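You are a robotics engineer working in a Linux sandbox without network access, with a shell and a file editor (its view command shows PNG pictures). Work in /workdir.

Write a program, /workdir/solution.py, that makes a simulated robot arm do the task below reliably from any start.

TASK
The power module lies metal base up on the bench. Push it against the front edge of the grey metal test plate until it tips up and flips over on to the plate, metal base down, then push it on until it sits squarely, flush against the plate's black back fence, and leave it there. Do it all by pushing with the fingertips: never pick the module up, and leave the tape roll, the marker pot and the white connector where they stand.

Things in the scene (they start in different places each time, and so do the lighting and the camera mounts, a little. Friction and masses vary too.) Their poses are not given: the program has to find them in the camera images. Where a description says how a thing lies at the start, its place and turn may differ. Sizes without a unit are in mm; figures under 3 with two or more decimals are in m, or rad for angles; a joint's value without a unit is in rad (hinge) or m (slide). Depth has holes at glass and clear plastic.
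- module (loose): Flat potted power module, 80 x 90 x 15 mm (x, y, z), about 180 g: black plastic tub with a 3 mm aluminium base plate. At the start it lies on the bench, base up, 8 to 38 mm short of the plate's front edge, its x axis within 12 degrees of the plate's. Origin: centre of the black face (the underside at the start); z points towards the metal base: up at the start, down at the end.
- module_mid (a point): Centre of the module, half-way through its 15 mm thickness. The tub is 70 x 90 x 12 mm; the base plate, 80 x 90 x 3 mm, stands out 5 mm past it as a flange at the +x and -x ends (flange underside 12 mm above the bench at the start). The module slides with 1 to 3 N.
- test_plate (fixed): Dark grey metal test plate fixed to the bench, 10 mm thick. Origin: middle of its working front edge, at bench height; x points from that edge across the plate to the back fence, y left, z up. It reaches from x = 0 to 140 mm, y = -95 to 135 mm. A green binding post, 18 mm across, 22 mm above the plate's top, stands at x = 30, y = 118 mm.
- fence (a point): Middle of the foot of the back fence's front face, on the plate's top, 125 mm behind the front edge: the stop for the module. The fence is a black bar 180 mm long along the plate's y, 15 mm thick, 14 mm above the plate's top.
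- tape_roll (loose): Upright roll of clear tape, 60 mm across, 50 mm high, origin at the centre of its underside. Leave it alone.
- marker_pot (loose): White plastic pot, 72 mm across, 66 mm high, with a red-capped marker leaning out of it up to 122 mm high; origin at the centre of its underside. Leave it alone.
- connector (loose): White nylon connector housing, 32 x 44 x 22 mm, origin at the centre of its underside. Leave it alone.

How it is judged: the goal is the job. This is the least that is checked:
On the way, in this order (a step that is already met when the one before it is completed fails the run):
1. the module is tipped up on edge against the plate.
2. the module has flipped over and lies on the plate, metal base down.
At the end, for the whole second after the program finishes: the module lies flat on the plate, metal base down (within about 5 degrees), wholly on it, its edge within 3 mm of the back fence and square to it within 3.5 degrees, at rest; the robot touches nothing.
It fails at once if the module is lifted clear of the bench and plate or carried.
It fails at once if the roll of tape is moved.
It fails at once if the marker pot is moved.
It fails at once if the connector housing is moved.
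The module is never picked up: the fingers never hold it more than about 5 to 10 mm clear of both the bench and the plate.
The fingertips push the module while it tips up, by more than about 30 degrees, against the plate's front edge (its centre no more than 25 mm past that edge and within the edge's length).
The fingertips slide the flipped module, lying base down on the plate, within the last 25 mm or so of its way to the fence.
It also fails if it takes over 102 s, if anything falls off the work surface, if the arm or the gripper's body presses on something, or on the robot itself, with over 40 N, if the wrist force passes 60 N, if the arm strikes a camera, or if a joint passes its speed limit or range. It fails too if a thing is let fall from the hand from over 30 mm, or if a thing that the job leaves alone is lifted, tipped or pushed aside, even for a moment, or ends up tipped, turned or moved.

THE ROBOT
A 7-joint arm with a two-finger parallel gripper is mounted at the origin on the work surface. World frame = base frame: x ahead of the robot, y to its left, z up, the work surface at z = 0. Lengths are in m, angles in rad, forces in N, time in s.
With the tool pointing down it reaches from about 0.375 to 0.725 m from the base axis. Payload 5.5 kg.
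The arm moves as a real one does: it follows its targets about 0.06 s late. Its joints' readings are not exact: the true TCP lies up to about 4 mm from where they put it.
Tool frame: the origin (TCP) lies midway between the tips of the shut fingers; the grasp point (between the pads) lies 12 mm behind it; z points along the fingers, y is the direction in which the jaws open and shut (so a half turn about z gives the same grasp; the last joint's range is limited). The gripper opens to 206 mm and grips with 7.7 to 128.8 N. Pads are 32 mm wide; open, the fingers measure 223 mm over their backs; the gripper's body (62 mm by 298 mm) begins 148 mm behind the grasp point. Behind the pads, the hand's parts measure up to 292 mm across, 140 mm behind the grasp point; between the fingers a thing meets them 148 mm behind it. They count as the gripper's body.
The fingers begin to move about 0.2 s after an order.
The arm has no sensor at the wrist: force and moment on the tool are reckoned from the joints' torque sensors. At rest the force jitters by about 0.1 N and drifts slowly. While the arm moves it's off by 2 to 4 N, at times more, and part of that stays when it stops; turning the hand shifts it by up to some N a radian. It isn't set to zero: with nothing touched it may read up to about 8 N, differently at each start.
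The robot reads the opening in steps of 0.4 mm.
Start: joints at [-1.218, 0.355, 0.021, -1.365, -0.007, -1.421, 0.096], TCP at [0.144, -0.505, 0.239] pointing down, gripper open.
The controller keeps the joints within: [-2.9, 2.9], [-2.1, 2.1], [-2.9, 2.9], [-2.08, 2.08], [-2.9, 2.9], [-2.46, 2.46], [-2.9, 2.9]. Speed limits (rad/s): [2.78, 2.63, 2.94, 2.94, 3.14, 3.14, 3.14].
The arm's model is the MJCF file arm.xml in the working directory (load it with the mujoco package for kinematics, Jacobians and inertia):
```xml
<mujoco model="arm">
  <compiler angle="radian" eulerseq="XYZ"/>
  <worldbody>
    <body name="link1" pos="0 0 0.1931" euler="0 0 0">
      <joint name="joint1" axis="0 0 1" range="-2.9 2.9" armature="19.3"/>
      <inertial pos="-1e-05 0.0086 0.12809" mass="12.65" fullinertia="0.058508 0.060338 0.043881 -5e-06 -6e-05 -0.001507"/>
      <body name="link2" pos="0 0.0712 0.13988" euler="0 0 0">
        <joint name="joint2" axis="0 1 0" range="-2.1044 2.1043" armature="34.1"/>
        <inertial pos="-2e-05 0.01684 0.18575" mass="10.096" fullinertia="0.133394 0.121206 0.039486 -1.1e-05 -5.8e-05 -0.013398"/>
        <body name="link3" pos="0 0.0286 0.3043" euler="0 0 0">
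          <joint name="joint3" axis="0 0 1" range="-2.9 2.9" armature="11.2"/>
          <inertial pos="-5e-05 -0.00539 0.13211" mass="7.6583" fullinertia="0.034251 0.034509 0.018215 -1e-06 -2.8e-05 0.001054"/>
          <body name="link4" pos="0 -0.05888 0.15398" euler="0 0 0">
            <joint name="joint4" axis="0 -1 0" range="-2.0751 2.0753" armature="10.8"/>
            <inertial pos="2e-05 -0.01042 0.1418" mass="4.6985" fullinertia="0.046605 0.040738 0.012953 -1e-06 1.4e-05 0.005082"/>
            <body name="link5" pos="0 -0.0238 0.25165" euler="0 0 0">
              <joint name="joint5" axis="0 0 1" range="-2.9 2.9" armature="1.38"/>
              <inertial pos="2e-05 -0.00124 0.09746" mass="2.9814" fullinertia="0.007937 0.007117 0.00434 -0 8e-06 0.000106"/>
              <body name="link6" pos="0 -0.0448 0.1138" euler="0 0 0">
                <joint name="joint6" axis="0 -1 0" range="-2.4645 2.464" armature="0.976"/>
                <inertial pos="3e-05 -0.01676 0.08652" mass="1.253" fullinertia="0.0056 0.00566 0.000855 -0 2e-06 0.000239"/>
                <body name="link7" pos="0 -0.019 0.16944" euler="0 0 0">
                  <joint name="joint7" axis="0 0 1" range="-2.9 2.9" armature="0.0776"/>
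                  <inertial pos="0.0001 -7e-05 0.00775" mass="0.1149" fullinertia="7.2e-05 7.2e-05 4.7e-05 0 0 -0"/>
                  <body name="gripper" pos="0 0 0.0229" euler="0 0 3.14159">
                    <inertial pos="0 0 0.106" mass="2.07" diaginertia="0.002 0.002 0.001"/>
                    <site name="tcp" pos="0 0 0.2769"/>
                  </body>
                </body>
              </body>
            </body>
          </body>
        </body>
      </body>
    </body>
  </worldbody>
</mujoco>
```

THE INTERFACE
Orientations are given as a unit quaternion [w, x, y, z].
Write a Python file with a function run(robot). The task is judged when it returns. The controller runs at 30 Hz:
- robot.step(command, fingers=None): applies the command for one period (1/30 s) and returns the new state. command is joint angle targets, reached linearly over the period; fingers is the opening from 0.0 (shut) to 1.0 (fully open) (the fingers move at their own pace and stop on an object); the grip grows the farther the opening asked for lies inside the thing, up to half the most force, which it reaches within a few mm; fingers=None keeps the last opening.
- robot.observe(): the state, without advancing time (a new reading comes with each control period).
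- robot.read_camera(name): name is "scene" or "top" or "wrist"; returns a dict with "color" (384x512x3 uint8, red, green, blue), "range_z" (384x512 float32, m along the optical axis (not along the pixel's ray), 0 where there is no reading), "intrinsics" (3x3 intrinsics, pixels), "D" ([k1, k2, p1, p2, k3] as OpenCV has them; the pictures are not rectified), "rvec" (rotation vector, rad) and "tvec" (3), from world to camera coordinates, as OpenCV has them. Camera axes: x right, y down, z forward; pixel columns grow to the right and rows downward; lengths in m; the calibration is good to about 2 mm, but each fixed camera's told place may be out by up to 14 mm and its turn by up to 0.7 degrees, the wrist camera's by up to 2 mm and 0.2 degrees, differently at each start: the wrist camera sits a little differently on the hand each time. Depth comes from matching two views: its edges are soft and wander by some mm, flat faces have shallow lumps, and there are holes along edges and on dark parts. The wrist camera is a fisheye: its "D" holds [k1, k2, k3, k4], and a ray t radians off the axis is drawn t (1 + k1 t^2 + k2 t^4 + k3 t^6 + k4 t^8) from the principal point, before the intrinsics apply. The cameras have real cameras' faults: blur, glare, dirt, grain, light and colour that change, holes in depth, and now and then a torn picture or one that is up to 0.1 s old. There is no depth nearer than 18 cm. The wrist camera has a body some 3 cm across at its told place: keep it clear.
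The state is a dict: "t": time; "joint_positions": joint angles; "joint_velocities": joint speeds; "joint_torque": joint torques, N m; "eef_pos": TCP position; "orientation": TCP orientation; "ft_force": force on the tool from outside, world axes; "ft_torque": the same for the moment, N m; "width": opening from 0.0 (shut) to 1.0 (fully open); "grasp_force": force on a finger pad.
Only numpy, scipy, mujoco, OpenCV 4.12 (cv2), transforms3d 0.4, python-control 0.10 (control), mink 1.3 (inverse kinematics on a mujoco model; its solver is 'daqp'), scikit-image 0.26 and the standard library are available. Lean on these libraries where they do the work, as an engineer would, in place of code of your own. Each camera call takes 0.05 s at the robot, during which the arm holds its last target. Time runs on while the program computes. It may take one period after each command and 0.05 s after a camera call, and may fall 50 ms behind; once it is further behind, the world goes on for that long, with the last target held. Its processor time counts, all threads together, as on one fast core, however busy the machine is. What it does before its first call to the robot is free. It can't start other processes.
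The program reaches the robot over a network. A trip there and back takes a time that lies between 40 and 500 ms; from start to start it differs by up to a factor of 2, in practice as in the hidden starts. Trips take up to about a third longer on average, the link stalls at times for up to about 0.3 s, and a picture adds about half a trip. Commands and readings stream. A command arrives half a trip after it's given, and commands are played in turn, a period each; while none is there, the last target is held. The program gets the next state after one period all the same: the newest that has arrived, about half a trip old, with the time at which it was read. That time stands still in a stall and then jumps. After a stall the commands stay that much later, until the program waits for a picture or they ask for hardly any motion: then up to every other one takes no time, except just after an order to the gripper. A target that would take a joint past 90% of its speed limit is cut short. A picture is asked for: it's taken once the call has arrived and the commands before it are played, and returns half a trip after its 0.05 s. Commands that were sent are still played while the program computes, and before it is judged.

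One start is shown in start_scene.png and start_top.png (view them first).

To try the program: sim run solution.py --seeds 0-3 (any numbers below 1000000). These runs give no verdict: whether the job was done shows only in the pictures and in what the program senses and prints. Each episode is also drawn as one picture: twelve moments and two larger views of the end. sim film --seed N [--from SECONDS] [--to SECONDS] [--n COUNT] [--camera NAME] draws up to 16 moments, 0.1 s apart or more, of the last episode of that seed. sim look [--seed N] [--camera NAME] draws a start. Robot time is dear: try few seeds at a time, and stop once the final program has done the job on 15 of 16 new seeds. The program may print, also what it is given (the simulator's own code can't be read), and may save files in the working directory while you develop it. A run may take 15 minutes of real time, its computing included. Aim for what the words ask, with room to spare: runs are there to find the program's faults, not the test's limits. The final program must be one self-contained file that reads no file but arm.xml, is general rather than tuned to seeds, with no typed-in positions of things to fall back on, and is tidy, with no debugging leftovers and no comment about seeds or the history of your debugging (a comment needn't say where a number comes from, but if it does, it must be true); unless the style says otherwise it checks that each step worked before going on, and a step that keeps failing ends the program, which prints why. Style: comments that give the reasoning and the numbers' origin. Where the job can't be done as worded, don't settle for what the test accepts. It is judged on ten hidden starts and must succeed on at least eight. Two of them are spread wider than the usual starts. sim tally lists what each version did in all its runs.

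View /workdir/start_scene.png

View /workdir/start_top.png

```bash
cd /workdir; ls -la; sim --help; sim run --help; sim look --help; sim film --help; nproc; python -V
```

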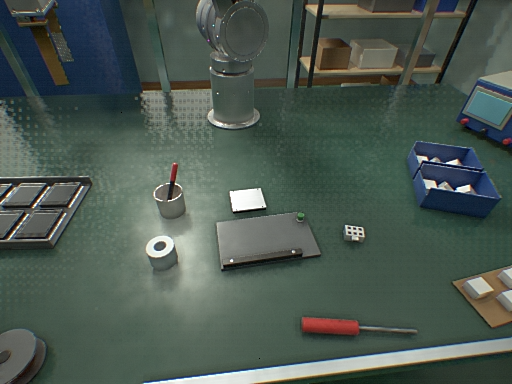

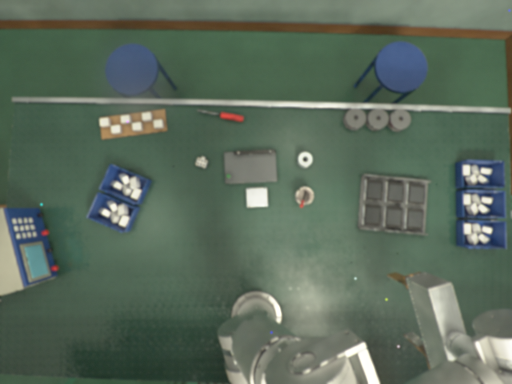

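```text
total 496
drwxr-xr-x  3 agent agent   4096 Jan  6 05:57 .
drwxr-xr-x 23 root  root    4096 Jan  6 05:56 ..
-rw-r--r--  1 agent agent   2423 Jan  1  1970 arm.xml
drwxr-xr-x  2 agent agent   4096 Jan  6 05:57 pics
-rw-r--r--  1 agent agent 277439 Jan  1  1970 start_scene.png
-rw-r--r--  1 agent agent 210848 Jan  1  1970 start_top.png
usage: sim [-h] {run,look,film,tally} ...

positional arguments:
  {run,look,film,tally}

options:
  -h, --help            show this help message and exit
usage: sim run [-h] [--seeds SEEDS] [--film] program

positional arguments:
  program

options:
  -h, --help     show this help message and exit
  --seeds SEEDS
  --film
usage: sim look [-h] [--seed SEED] [--camera CAMERA]

options:
  -h, --help       show this help message and exit
  --seed SEED
  --camera CAMERA
usage: sim film [-h] [--seed SEED] [--from START] [--to STOP] [--n N]
                [--camera CAMERA]

options:
  -h, --help       show this help message and exit
  --seed SEED
  --from START
  --to STOP
  --n N
  --camera CAMERA
4
Python 3.13.15
```

```bash
cd /workdir; cat arm.xml | head -5; ls pics; for s in 1 2 3; do sim look --seed $s; done; sim look --seed 1 --camera wrist; sim tally; ls pics
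```

```text
<mujoco model="arm">
  <compiler angle="radian" eulerseq="XYZ"/>
  <worldbody>
    <body name="link1" pos="0 0 0.1931" euler="0 0 0">
      <joint name="joint1" axis="0 0 1" range="-2.9 2.9" armature="19.3"/>
picture: /workdir/pics/look_1.png
picture: /workdir/pics/look_2.png
picture: /workdir/pics/look_3.png
picture: /workdir/pics/look_4.png
no runs yet
look_1.png
look_2.png
look_3.png
look_4.png
```

View /workdir/pics/look_1.png

View /workdir/pics/look_2.png

View /workdir/pics/look_3.png

View /workdir/pics/look_4.png

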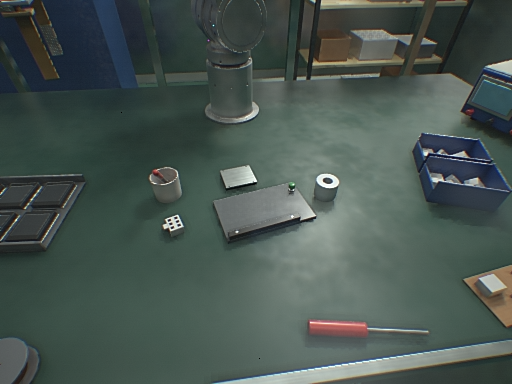

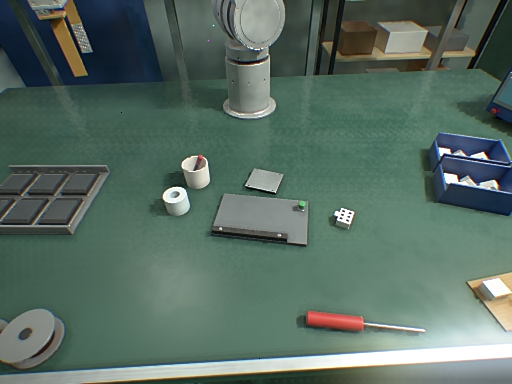

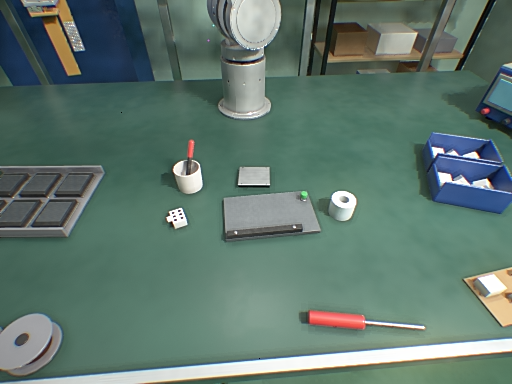

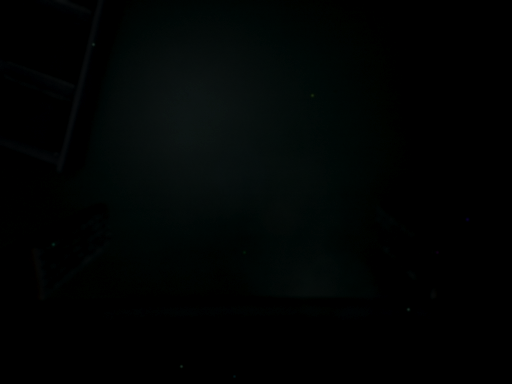

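```bash
cd /workdir; mkdir -p dev data; cat > dev/probe1.py <<'E'
import numpy as np, mujoco, pickle, time
from scipy.spatial.transform import Rotation as Rot
m=mujoco.MjModel.from_xml_path('arm.xml'); d=mujoco.MjData(m)
def fk(q):
    d.qpos[:]=q; mujoco.mj_kinematics(m,d); mujoco.mj_comPos(m,d)
    return d.site_xpos[0].copy(), d.site_xmat[0].reshape(3,3).copy()
def ik(p,R,q):
    q=q.copy()
    for i in range(100):
        p0,R0=fk(q); e=np.r_[p-p0,Rot.from_matrix(R@R0.T).as_rotvec()]
        if np.linalg.norm(e)<1e-6: break
        J=np.zeros((6,7)); mujoco.mj_jacSite(m,d,J[:3],J[3:],0)
        J[:,2]=0
        dq=J.T@np.linalg.solve(J@J.T+1e-4*np.eye(6),e); q+=dq*min(1,.3/np.abs(dq).max())
    return q
def run(robot):
    out=[];log=[]
    s=robot.observe(); q=np.array(s['joint_positions']); print(s); print(fk(q))
    def snap(tag,names=('scene','top','wrist')):
        for n in names:
            c=robot.read_camera(n); out.append((tag,n,c,robot.observe()))
    def go(q1,T,f=None):
        nonlocal q
        n=int(T*30)
        for i in range(1,n+1):
            a=i/n;a=a**3*(10-15*a+6*a*a); c=q+(q1-q)*a; log.append((c,robot.step(c,f)))
        q=q1
        for i in range(25): log.append((q,robot.step(q)))
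    snap('start'); snap('start2')
    p0,R0=fk(q)
    Rd=np.array([[-1.,0,0],[0,1,0],[0,0,-1]])
    if (Rot.from_euler('z',1.3).as_matrix()@R0)[0,0]>0: Rd=np.diag([1.,-1,-1])
    qq=q.copy(); qq[0]=0
    go(ik(np.array([.48,0,.22]),Rd,qq),3); print(q); snap('a'); snap('a2',['wrist']*2)
    go(ik(np.array([.50,0,.14]),Rd,q),1.5,0.0); snap('b')
    go(ik(np.array([.48,0,.14]),Rot.from_euler('y',-.6).as_matrix()@Rd,q),2); print(q); snap('c')
    go(ik(np.array([.70,0,.2]),Rot.from_euler('y',-.9).as_matrix()@Rd,q),3,0.3); print(q); snap('d')
    pickle.dump((out,log),open('data/p1_%d.pkl'%int(abs(s['ft_force'][0])*1000),'wb'))
E
sim run dev/probe1.py --seeds 1-2; ls data pics
```

```text
seed 1: ran (21.23 s)
  peaks (forces smoothed over 0.04 s; joint_speed as a share of its limit): {'wrist_N': 33.13, 'joint_speed': 0.34}
  printed:
    {'t': 0.0, 'joint_positions': array([-1.21849952,  0.35517475,  0.02125743, -1.36592882, -0.00733204,
           -1.42150057,  0.09549903]), 'joint_velocities': array([-0.00146561, -0.00013521,  0.00182377,  0.00116569,  0.00115577,
            0.00156861,  0.00070149]), 'joint_torque': array([ 3.80308518e-01, -7.36937817e+01, -3.43166529e+00,  3.76873320e+01,
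           -1.96584880e+00, -3.02415443e-01, -4.01332603e-03]), 'eef_pos': array([ 0.14393317, -0.50449222,  0.23810169]), 'orientation': array([-3.05075621e-04,  7.98205990e-01, -6.02384408e-01, -3.60471222e-04]), 'ft_force': array([-0.1586592 , -2.05175858, -0.53374291]), 'ft_torque': array([-0.00235875, -0.00684842, -0.00922805]), 'grasp_force': 0.0, 'width': 1.000807392996109}
    (array([ 0.14393317, -0.50449222,  0.23810169]), array([[ 2.74268342e-01, -9.61653177e-01, -2.07914983e-04],
           [-9.61652737e-01, -2.74268416e-01,  9.21310862e-04],
           [-9.43006031e-04, -5.27443908e-05, -9.99999554e-01]]))
    [ 0.08109178  0.26520537  0.02125743 -1.54190374 -0.00573054 -1.3345444
      0.1029502 ]
    [ 0.09063498 -0.10498222  0.02125743 -2.59701922 -0.86223252 -0.08061319
      0.95425694]
    [ 0.088227    0.22072238  0.02125743 -2.15199777  0.6040149   0.15571458
     -0.53408448]
seed 2: ran (20.67 s, 0.06 s of it while the program computed)
  peaks (forces smoothed over 0.04 s; joint_speed as a share of its limit): {'wrist_N': 27.68, 'joint_speed': 0.34}
  printed:
    {'t': 0.0, 'joint_positions': array([-1.2184958 ,  0.35517485,  0.02125921, -1.36592632, -0.00733505,
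           -1.42149835,  0.09550088]), 'joint_velocities': array([ 0.00108375,  0.00055339,  0.00099464, -0.00158557,  0.00094272,
            0.00068799,  0.000168  ]), 'joint_torque': array([ 5.03522246e-02, -7.40774043e+01, -3.65561710e+00,  3.86142677e+01,
           -2.37720075e+00,  2.53829270e-02,  1.32074817e-03]), 'eef_pos': array([ 0.14393556, -0.50449429,  0.23810264]), 'orientation': array([-3.02856126e-04,  7.98207190e-01, -6.02382820e-01, -3.59115331e-04]), 'ft_force': array([-0.10689577, -0.05726542, -1.93170524]), 'ft_torque': array([ 0.0302061 , -0.14396439, -0.00047581]), 'grasp_force': 0.0, 'width': 1.000807392996109}
    (array([ 0.14393556, -0.50449429,  0.23810264]), array([[ 2.74272170e-01, -9.61652085e-01, -2.08426223e-04],
           [-9.61651650e-01, -2.74272245e-01,  9.16133686e-04],
           [-9.38167398e-04, -5.08365534e-05, -9.99999559e-01]]))
    [ 0.08109041  0.26520494  0.02125921 -1.54190422 -0.00573101 -1.33454436
      0.10295066]
    [ 0.09063345 -0.10498258  0.02125921 -2.59701943 -0.8622308  -0.08061327
      0.95425551]
    [ 0.0882252   0.22072194  0.02125921 -2.1519978   0.60401728  0.15571437
     -0.5340872 ]
seed 1 drawn, picture: /workdir/pics/film_2_1.png
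seed 2 drawn, picture: /workdir/pics/film_2_2.png
2 run
data:
p1_106.pkl
p1_158.pkl

pics:
film_2_1.png
film_2_2.png
look_1.png
look_2.png
look_3.png
look_4.png
```

View /workdir/pics/film_2_1.png

```bash
cd /workdir; cat > dev/v1.py <<'E'
import pickle,numpy as np,cv2
np.set_printoptions(precision=4,suppress=True,linewidth=150)
from scipy.spatial.transform import Rotation as Rot
for f in ['p1_158','p1_106']:
    out,log=pickle.load(open(f'data/{f}.pkl','rb'))
    ims=[]
    for tag,n,c,s in out:
        R=cv2.Rodrigues(np.array(c['rvec']))[0]; C=-R.T@c['tvec']
        if tag in('start','a','b') :
            print(tag,n,s['t'],c['intrinsics'].ravel(),c['D'],C,c['color'].mean(),list(c.keys()))
            if n=='wrist':
                Rt=Rot.from_quat(s['orientation'],scalar_first=True).as_matrix(); print(Rt.T@(C-s['eef_pos'])); print(Rt.T@R.T)
        if n=='wrist' and tag in 'a b c d'.split():
            dz=cv2.applyColorMap(np.clip((c['range_z']-.15)/.35*255,0,255).astype('u1'),cv2.COLORMAP_TURBO)
            ims.append(np.hstack([c['color'][...,::-1],(np.clip((c['color'][...,::-1]/255.)**.45,0,1)*255).astype('u1'),dz]))
    cv2.imwrite(f'pics/{f}.png',np.vstack(ims))
E
python dev/v1.py
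```

View /workdir/pics/p1_158.png

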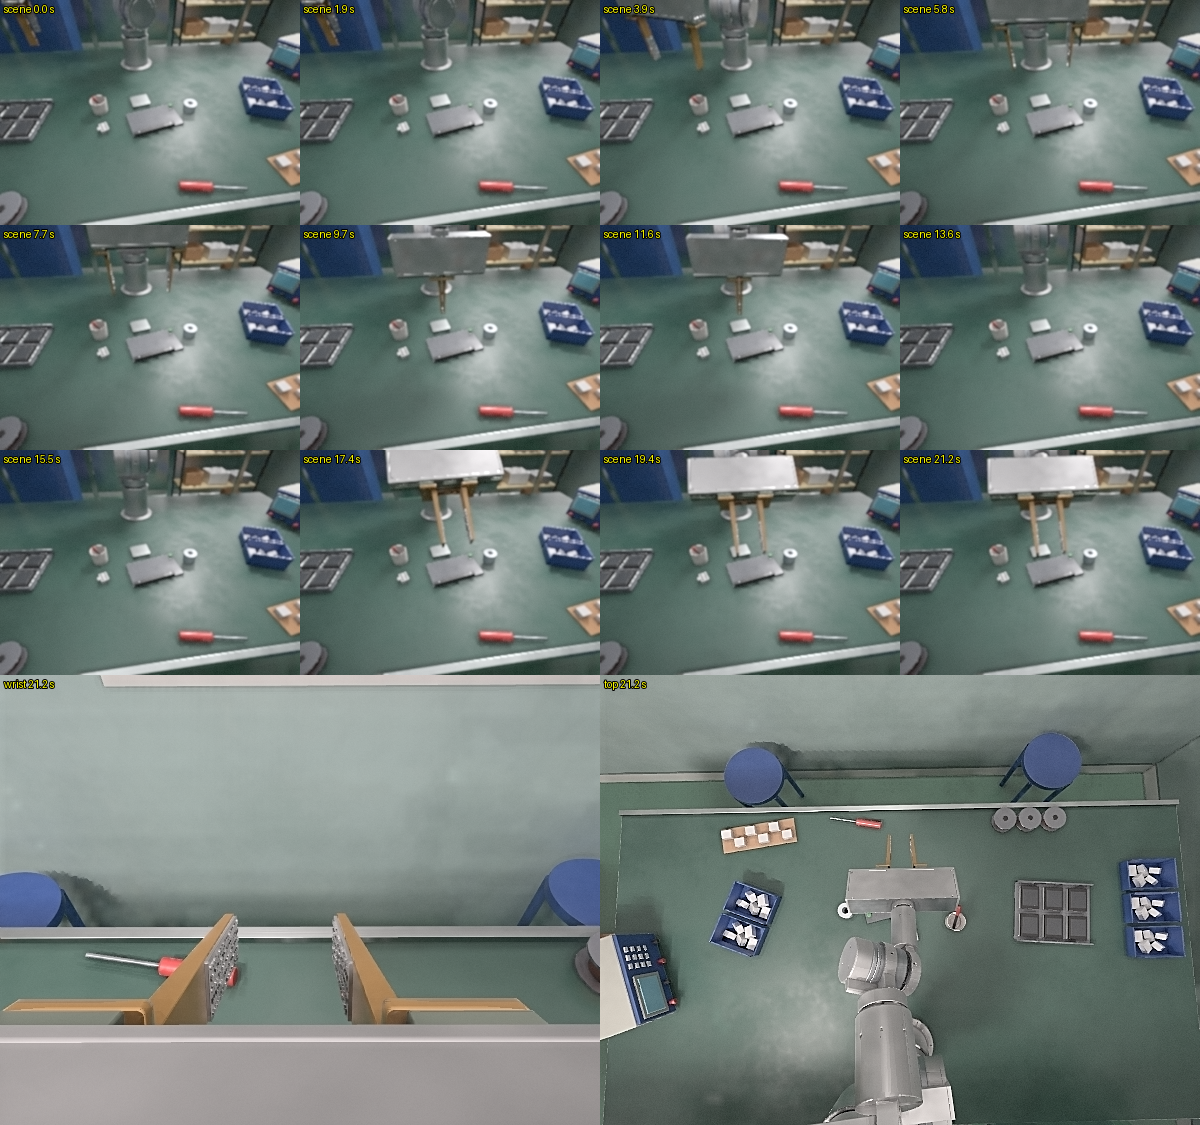

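```text
start scene 0.2417 [279.648    0.     255.6493   0.     279.648  197.2493   0.       0.       1.    ] [0. 0. 0. 0. 0.] [ 1.0636 -0.0445  0.5146] 79.96881273057726 ['color', 'range_z', 'intrinsics', 'D', 'rvec', 'tvec']
start top 0.6167 [267.2      0.     259.8429   0.     267.2    192.6429   0.       0.       1.    ] [-0.0207  0.      0.      0.      0.    ] [0.4531 0.0201 1.1959] 108.26400587293837 ['color', 'range_z', 'intrinsics', 'D', 'rvec', 'tvec']
start wrist 0.9417 [338.72     0.     255.5      0.     339.5733 191.5      0.       0.       1.    ] [ 0.37    1.0895 -2.0858  0.9109] [ 0.1583 -0.5844  0.4941] 2.6667412651909723 ['color', 'range_z', 'intrinsics', 'D', 'rvec', 'tvec']
[ 0.0804  0.0081 -0.2557]
[[-0.0015 -0.9768 -0.2142]
 [ 1.     -0.0014 -0.0008]
 [ 0.0005 -0.2142  0.9768]]
a scene 6.175 [279.648    0.     255.6493   0.     279.648  197.2493   0.       0.       1.    ] [0. 0. 0. 0. 0.] [ 1.0636 -0.0445  0.5146] 79.63320414225261 ['color', 'range_z', 'intrinsics', 'D', 'rvec', 'tvec']
a top 6.5333 [267.2      0.     259.8429   0.     267.2    192.6429   0.       0.       1.    ] [-0.0207  0.      0.      0.      0.    ] [0.4531 0.0201 1.1959] 107.75548977322049 ['color', 'range_z', 'intrinsics', 'D', 'rvec', 'tvec']
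a wrist 6.8667 [338.72     0.     255.5      0.     339.5733 191.5      0.       0.       1.    ] [ 0.37    1.0895 -2.0858  0.9109] [ 0.5602 -0.0081  0.4755] 3.3065083821614585 ['color', 'range_z', 'intrinsics', 'D', 'rvec', 'tvec']
[ 0.0803  0.0081 -0.2557]
[[-0.0015 -0.9768 -0.2142]
 [ 1.     -0.0014 -0.0008]
 [ 0.0005 -0.2142  0.9768]]
b scene 10.3083 [279.648    0.     255.6493   0.     279.648  197.2493   0.       0.       1.    ] [0. 0. 0. 0. 0.] [ 1.0636 -0.0445  0.5146] 81.02591959635417 ['color', 'range_z', 'intrinsics', 'D', 'rvec', 'tvec']
b top 10.65 [267.2      0.     259.8429   0.     267.2    192.6429   0.       0.       1.    ] [-0.0207  0.      0.      0.      0.    ] [0.4531 0.0201 1.1959] 109.85892401801215 ['color', 'range_z', 'intrinsics', 'D', 'rvec', 'tvec']
b wrist 10.9917 [338.72     0.     255.5      0.     339.5733 191.5      0.       0.       1.    ] [ 0.37    1.0895 -2.0858  0.9109] [ 0.5804 -0.0081  0.3958] 3.9609171549479165 ['color', 'range_z', 'intrinsics', 'D', 'rvec', 'tvec']
[ 0.0803  0.0081 -0.2557]
[[-0.0015 -0.9768 -0.2142]
 [ 1.     -0.0014 -0.0008]
 [ 0.0005 -0.2142  0.9768]]
start scene 0.2083 [279.648    0.     255.6493   0.     279.648  197.2493   0.       0.       1.    ] [0. 0. 0. 0. 0.] [ 1.0741 -0.0128  0.5384] 98.37763298882379 ['color', 'range_z', 'intrinsics', 'D', 'rvec', 'tvec']
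start top 0.4917 [267.2      0.     259.8429   0.     267.2    192.6429   0.       0.       1.    ] [-0.0207  0.      0.      0.      0.    ] [0.4716 0.0332 1.2101] 98.66682603624132 ['color', 'range_z', 'intrinsics', 'D', 'rvec', 'tvec']
start wrist 0.8083 [338.72     0.     255.5      0.     339.5733 191.5      0.       0.       1.    ] [ 0.37    1.0895 -2.0858  0.9109] [ 0.1583 -0.5844  0.4941] 88.48122151692708 ['color', 'range_z', 'intrinsics', 'D', 'rvec', 'tvec']
[ 0.0803  0.0081 -0.2557]
[[-0.0015 -0.9768 -0.2142]
 [ 1.     -0.0014 -0.0008]
 [ 0.0005 -0.2142  0.9768]]
a scene 5.8917 [279.648    0.     255.6493   0.     279.648  197.2493   0.       0.       1.    ] [0. 0. 0. 0. 0.] [ 1.0741 -0.0128  0.5384] 97.80403815375433 ['color', 'range_z', 'intrinsics', 'D', 'rvec', 'tvec']
a top 6.15 [267.2      0.     259.8429   0.     267.2    192.6429   0.       0.       1.    ] [-0.0207  0.      0.      0.      0.    ] [0.4716 0.0332 1.2101] 93.50371975368924 ['color', 'range_z', 'intrinsics', 'D', 'rvec', 'tvec']
a wrist 6.4833 [338.72     0.     255.5      0.     339.5733 191.5      0.       0.       1.    ] [ 0.37    1.0895 -2.0858  0.9109] [ 0.5602 -0.0081  0.4755] 98.44507175021701 ['color', 'range_z', 'intrinsics', 'D', 'rvec', 'tvec']
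[ 0.0803  0.0081 -0.2557]
[[-0.0015 -0.9768 -0.2142]
 [ 1.     -0.0014 -0.0008]
 [ 0.0005 -0.2142  0.9768]]
b scene 9.8167 [279.648    0.     255.6493   0.     279.648  197.2493   0.       0.       1.    ] [0. 0. 0. 0. 0.] [ 1.0741 -0.0128  0.5384] 97.9686770968967 ['color', 'range_z', 'intrinsics', 'D', 'rvec', 'tvec']
b top 10.125 [267.2      0.     259.8429   0.     267.2    192.6429   0.       0.       1.    ] [-0.0207  0.      0.      0.      0.    ] [0.4716 0.0332 1.2101] 98.13362969292535 ['color', 'range_z', 'intrinsics', 'D', 'rvec', 'tvec']
b wrist 10.4417 [338.72     0.     255.5      0.     339.5733 191.5      0.       0.       1.    ] [ 0.37    1.0895 -2.0858  0.9109] [ 0.5804 -0.0081  0.3958] 100.70150587293837 ['color', 'range_z', 'intrinsics', 'D', 'rvec', 'tvec']
[ 0.0803  0.0081 -0.2557]
[[-0.0015 -0.9768 -0.2142]
 [ 1.     -0.0014 -0.0008]
 [ 0.0005 -0.2142  0.9768]]
```

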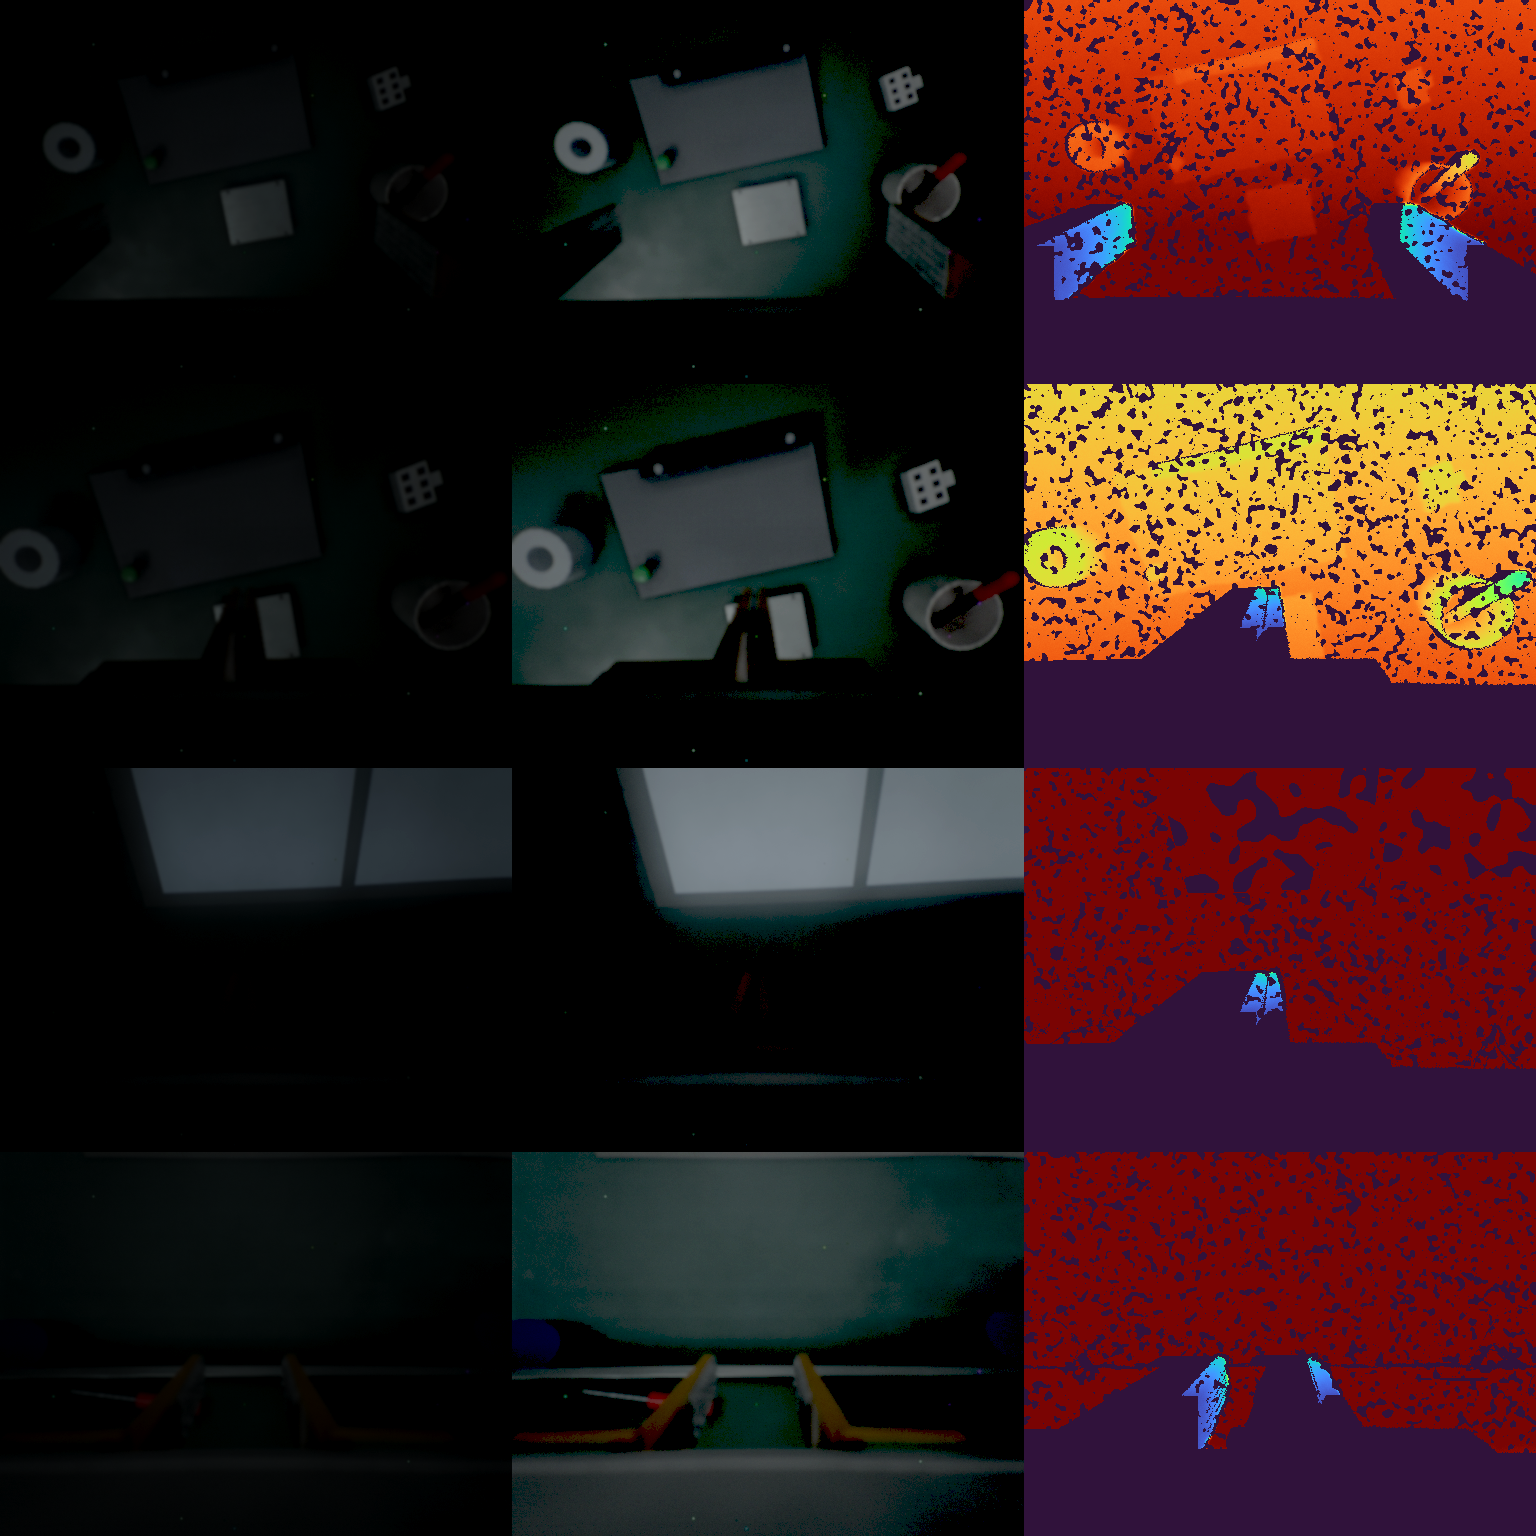

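View /workdir/pics/p1_106.png

```bash
cd /workdir; sim film --seed 2 --from 0 --to 0.2 --n 1 --camera scene;  sim film --seed 2 --from 4 --to 10 --n 4 --camera wrist; sim film --seed 2 --camera side; cat > dev/v2.py <<'E'
import pickle,numpy as np,cv2
import matplotlib; matplotlib.use('Agg'); import matplotlib.pyplot as plt
fig,ax=plt.subplots(4,2,figsize=(16,12))
for k,f in enumerate(['p1_158','p1_106']):
    out,log=pickle.load(open(f'data/{f}.pkl','rb'))
    t=[s['t'] for c,s in log]
    ax[0,k].plot(t,[s['ft_force'] for c,s in log]); ax[0,k].set_ylim(-10,10)
    ax[1,k].plot(t,[s['ft_torque'] for c,s in log]); ax[1,k].set_ylim(-1,1)
    ax[2,k].plot(t,[s['joint_positions']-c for c,s in log]); ax[2,k].set_ylim(-.002,.002)
    ax[3,k].plot(t,[s['width'] for c,s in log])
plt.savefig('pics/plot.png')
out,log=pickle.load(open(f'data/p1_106.pkl','rb'))
im=[c['color'] for t,n,c,s in out if t=='start' and n=='scene'][0]
cv2.imwrite('pics/z.png',cv2.resize(im[:110,:130,::-1],None,fx=8,fy=8,interpolation=cv2.INTER_CUBIC))
E
python dev/v2.py
```

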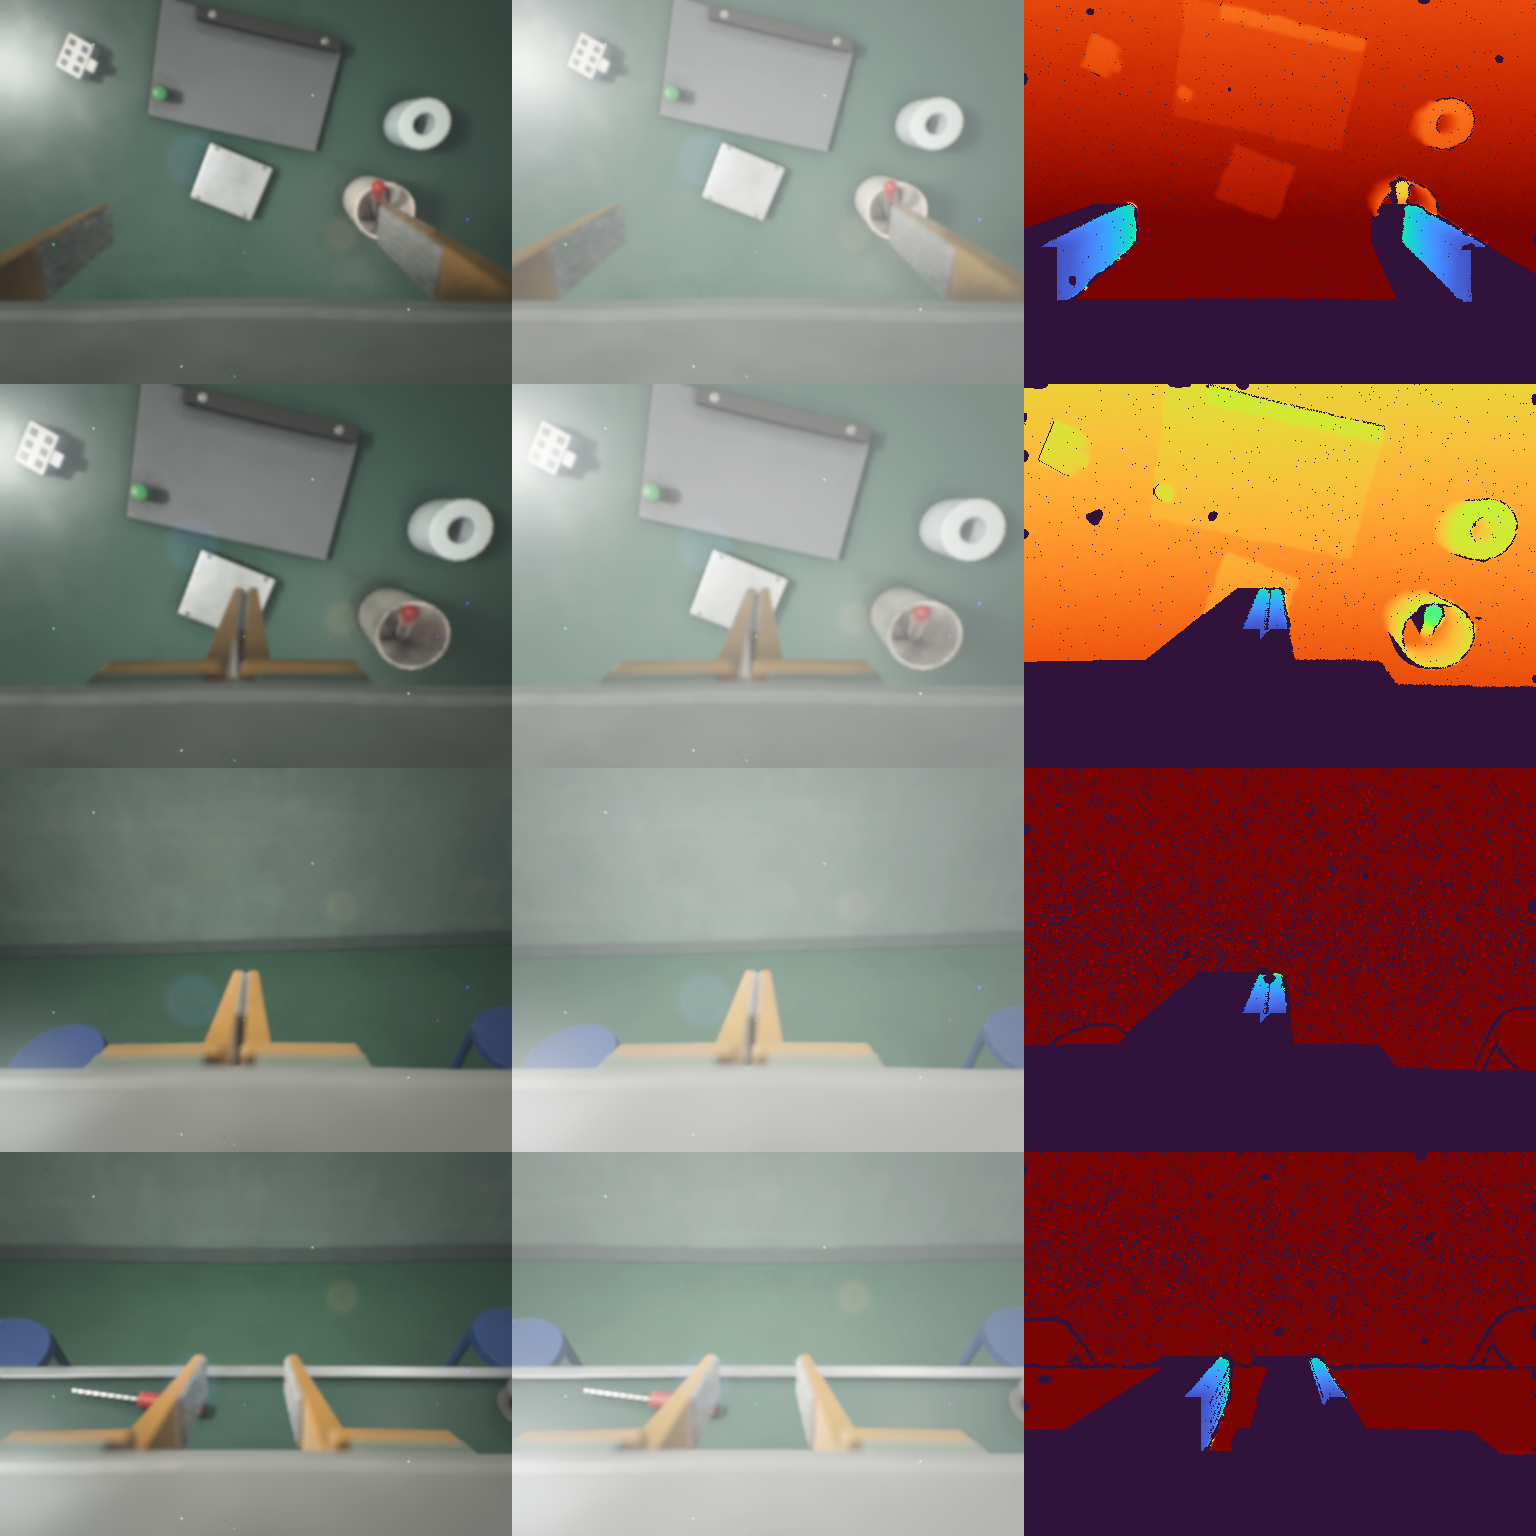

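```text
picture: /workdir/pics/part_0_2.png
picture: /workdir/pics/part_1_2.png
refused: cameras: scene, top, wrist
```

View /workdir/pics/plot.png

View /workdir/pics/z.png

View /workdir/pics/part_1_2.png

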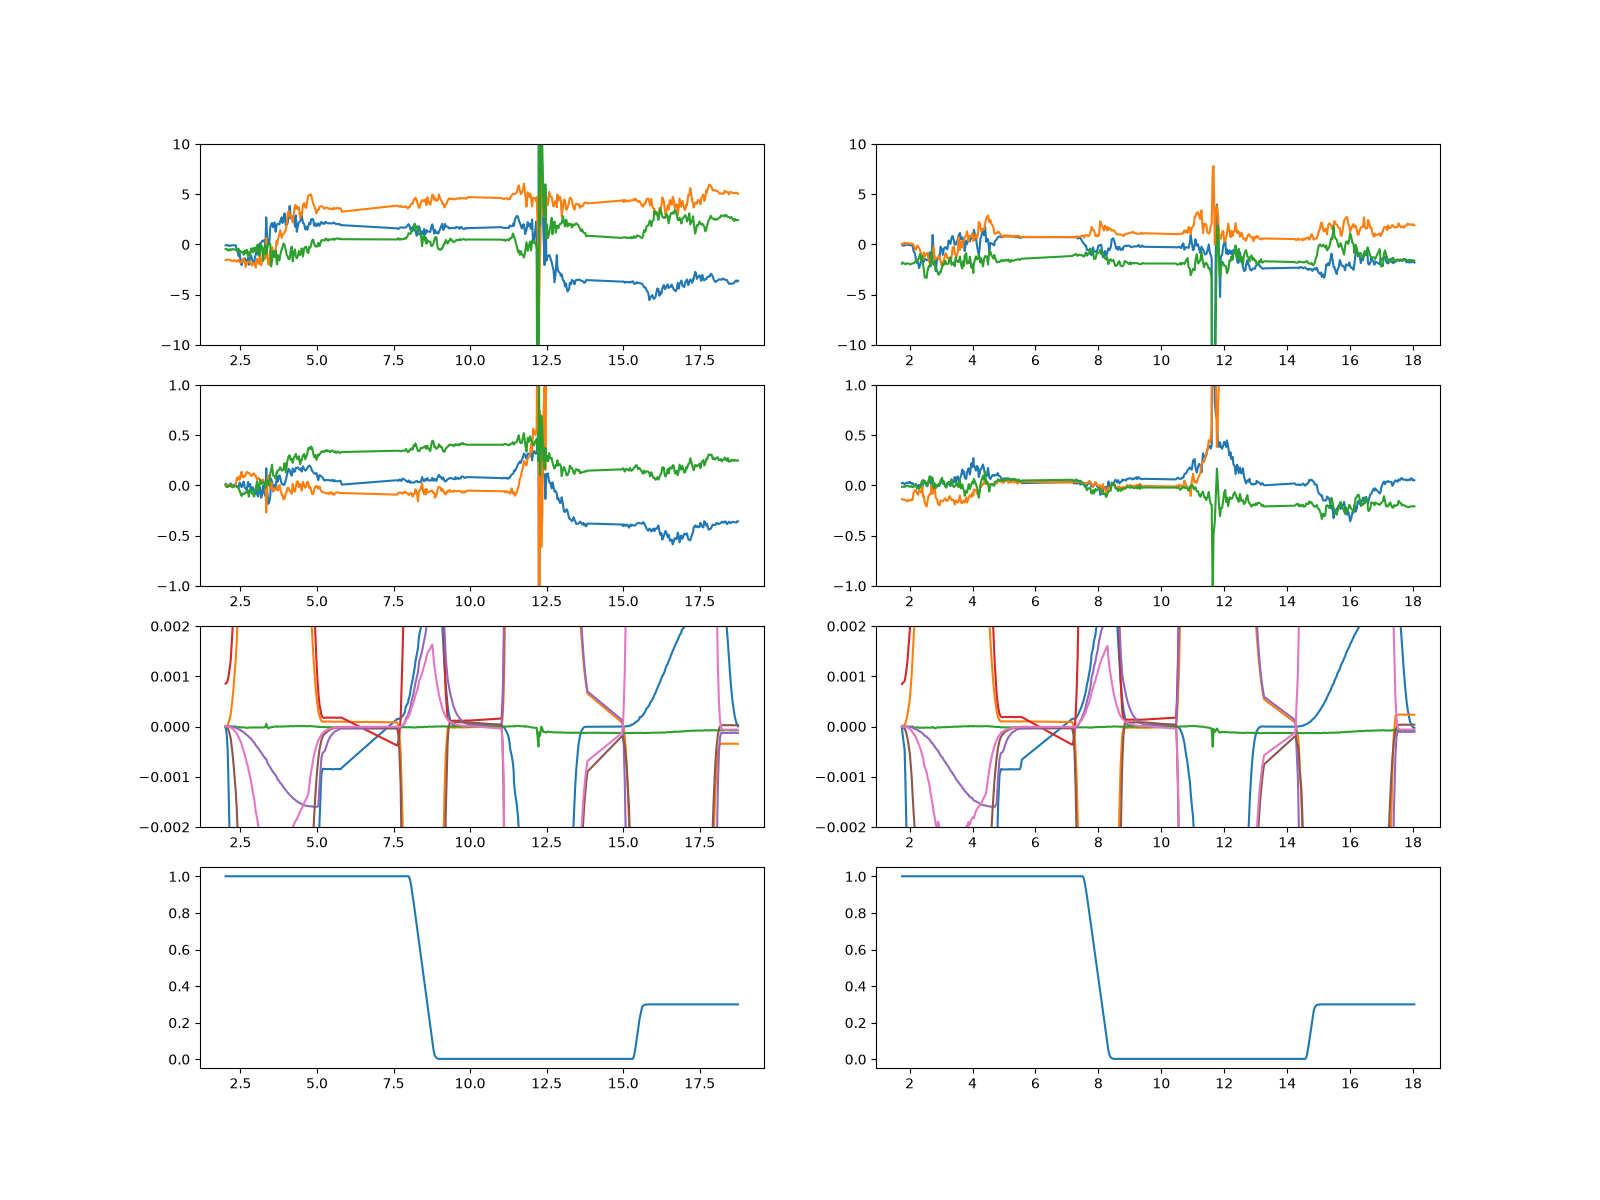

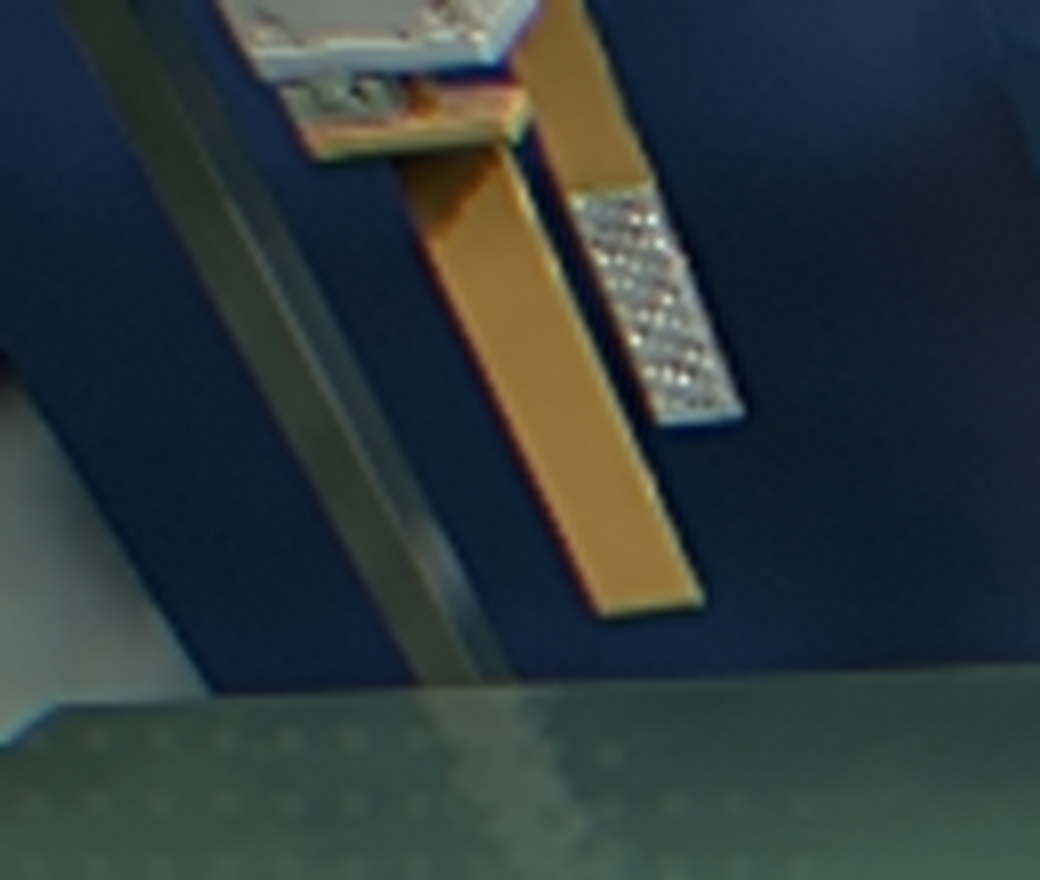

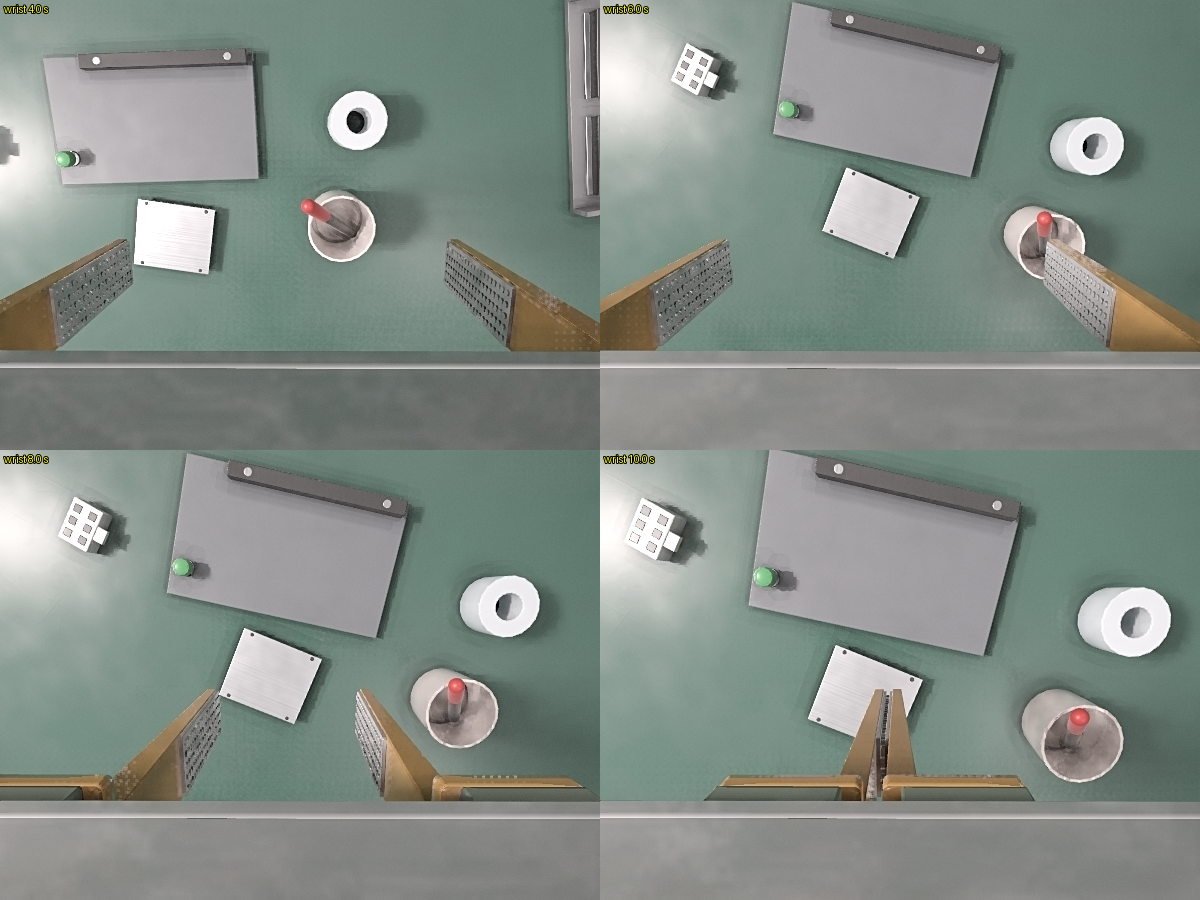

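```bash
cd /workdir; cat > dev/v3.py <<'E'
import pickle,numpy as np,cv2
import matplotlib; matplotlib.use('Agg'); import matplotlib.pyplot as plt
def cloud(c,n):
    v,u=np.mgrid[:384,:512]; px=np.stack([u,v],-1).reshape(-1,1,2).astype(float)
    K=np.array(c['intrinsics']);D=np.array(c['D'],float)
    xy=(cv2.fisheye.undistortPoints(px,K,D) if n=='wrist' else cv2.undistortPoints(px,K,D)).reshape(-1,2)
    z=c['range_z'].ravel(); P=np.c_[xy,np.ones(len(z))]*z[:,None]
    R=cv2.Rodrigues(np.array(c['rvec']))[0]
    return ((P-c['tvec'])@R)[z>0]
fig,ax=plt.subplots(2,4,figsize=(22,12))
for k,f in enumerate(['p1_158','p1_106']):
    out,log=pickle.load(open(f'data/{f}.pkl','rb'))
    sel=[(n,c) for t,n,c,s in out if (t,n) in[('start','scene'),('start','top'),('a','wrist'),('b','wrist')]]
    for j,(n,c) in enumerate(sel):
        P=cloud(c,n); P=P[(P[:,0]>.35)&(P[:,0]<.78)&(abs(P[:,1])<.25)]
        A=np.c_[P[:,0]-.55,P[:,1],np.ones(len(P))]; w=abs(P[:,2]-np.median(P[:,2]))<.01
        for th in(.006,.004,.003,.002,.002):
            co=np.linalg.lstsq(A[w],P[w,2],rcond=None)[0]; h=P[:,2]-A@co; w=abs(h)<th
        print(n,co,h[w].std())
        ax[k,j].scatter(-P[:,1],P[:,0],c=h*1000,s=2 if n=='wrist' else 14,vmin=-5,vmax=28,cmap='turbo');ax[k,j].set_aspect(1)
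plt.tight_layout();plt.savefig('pics/plot.png',dpi=85)
E
python dev/v3.py
```

View /workdir/pics/plot.png

```text
scene [ 1.59856146e-05  6.35692515e-03 -3.31084984e-03] 0.0010372732799733358
top [-0.00320942  0.01049328 -0.00660433] 0.0011151510769070653
wrist [-0.00849224 -0.00069727 -0.00350556] 0.000886964661709306
wrist [-0.00808489 -0.00077464 -0.003369  ] 0.0008174330960960133
scene [ 0.00118275  0.01142901 -0.00443955] 0.0010313094693707341
top [0.00504168 0.00089742 0.01702263] 0.0011186071577728056
wrist [-0.00713434 -0.00296743 -0.00606223] 0.0008899124285241047
wrist [-0.00725776 -0.00312559 -0.00559268] 0.000819455145340348
```

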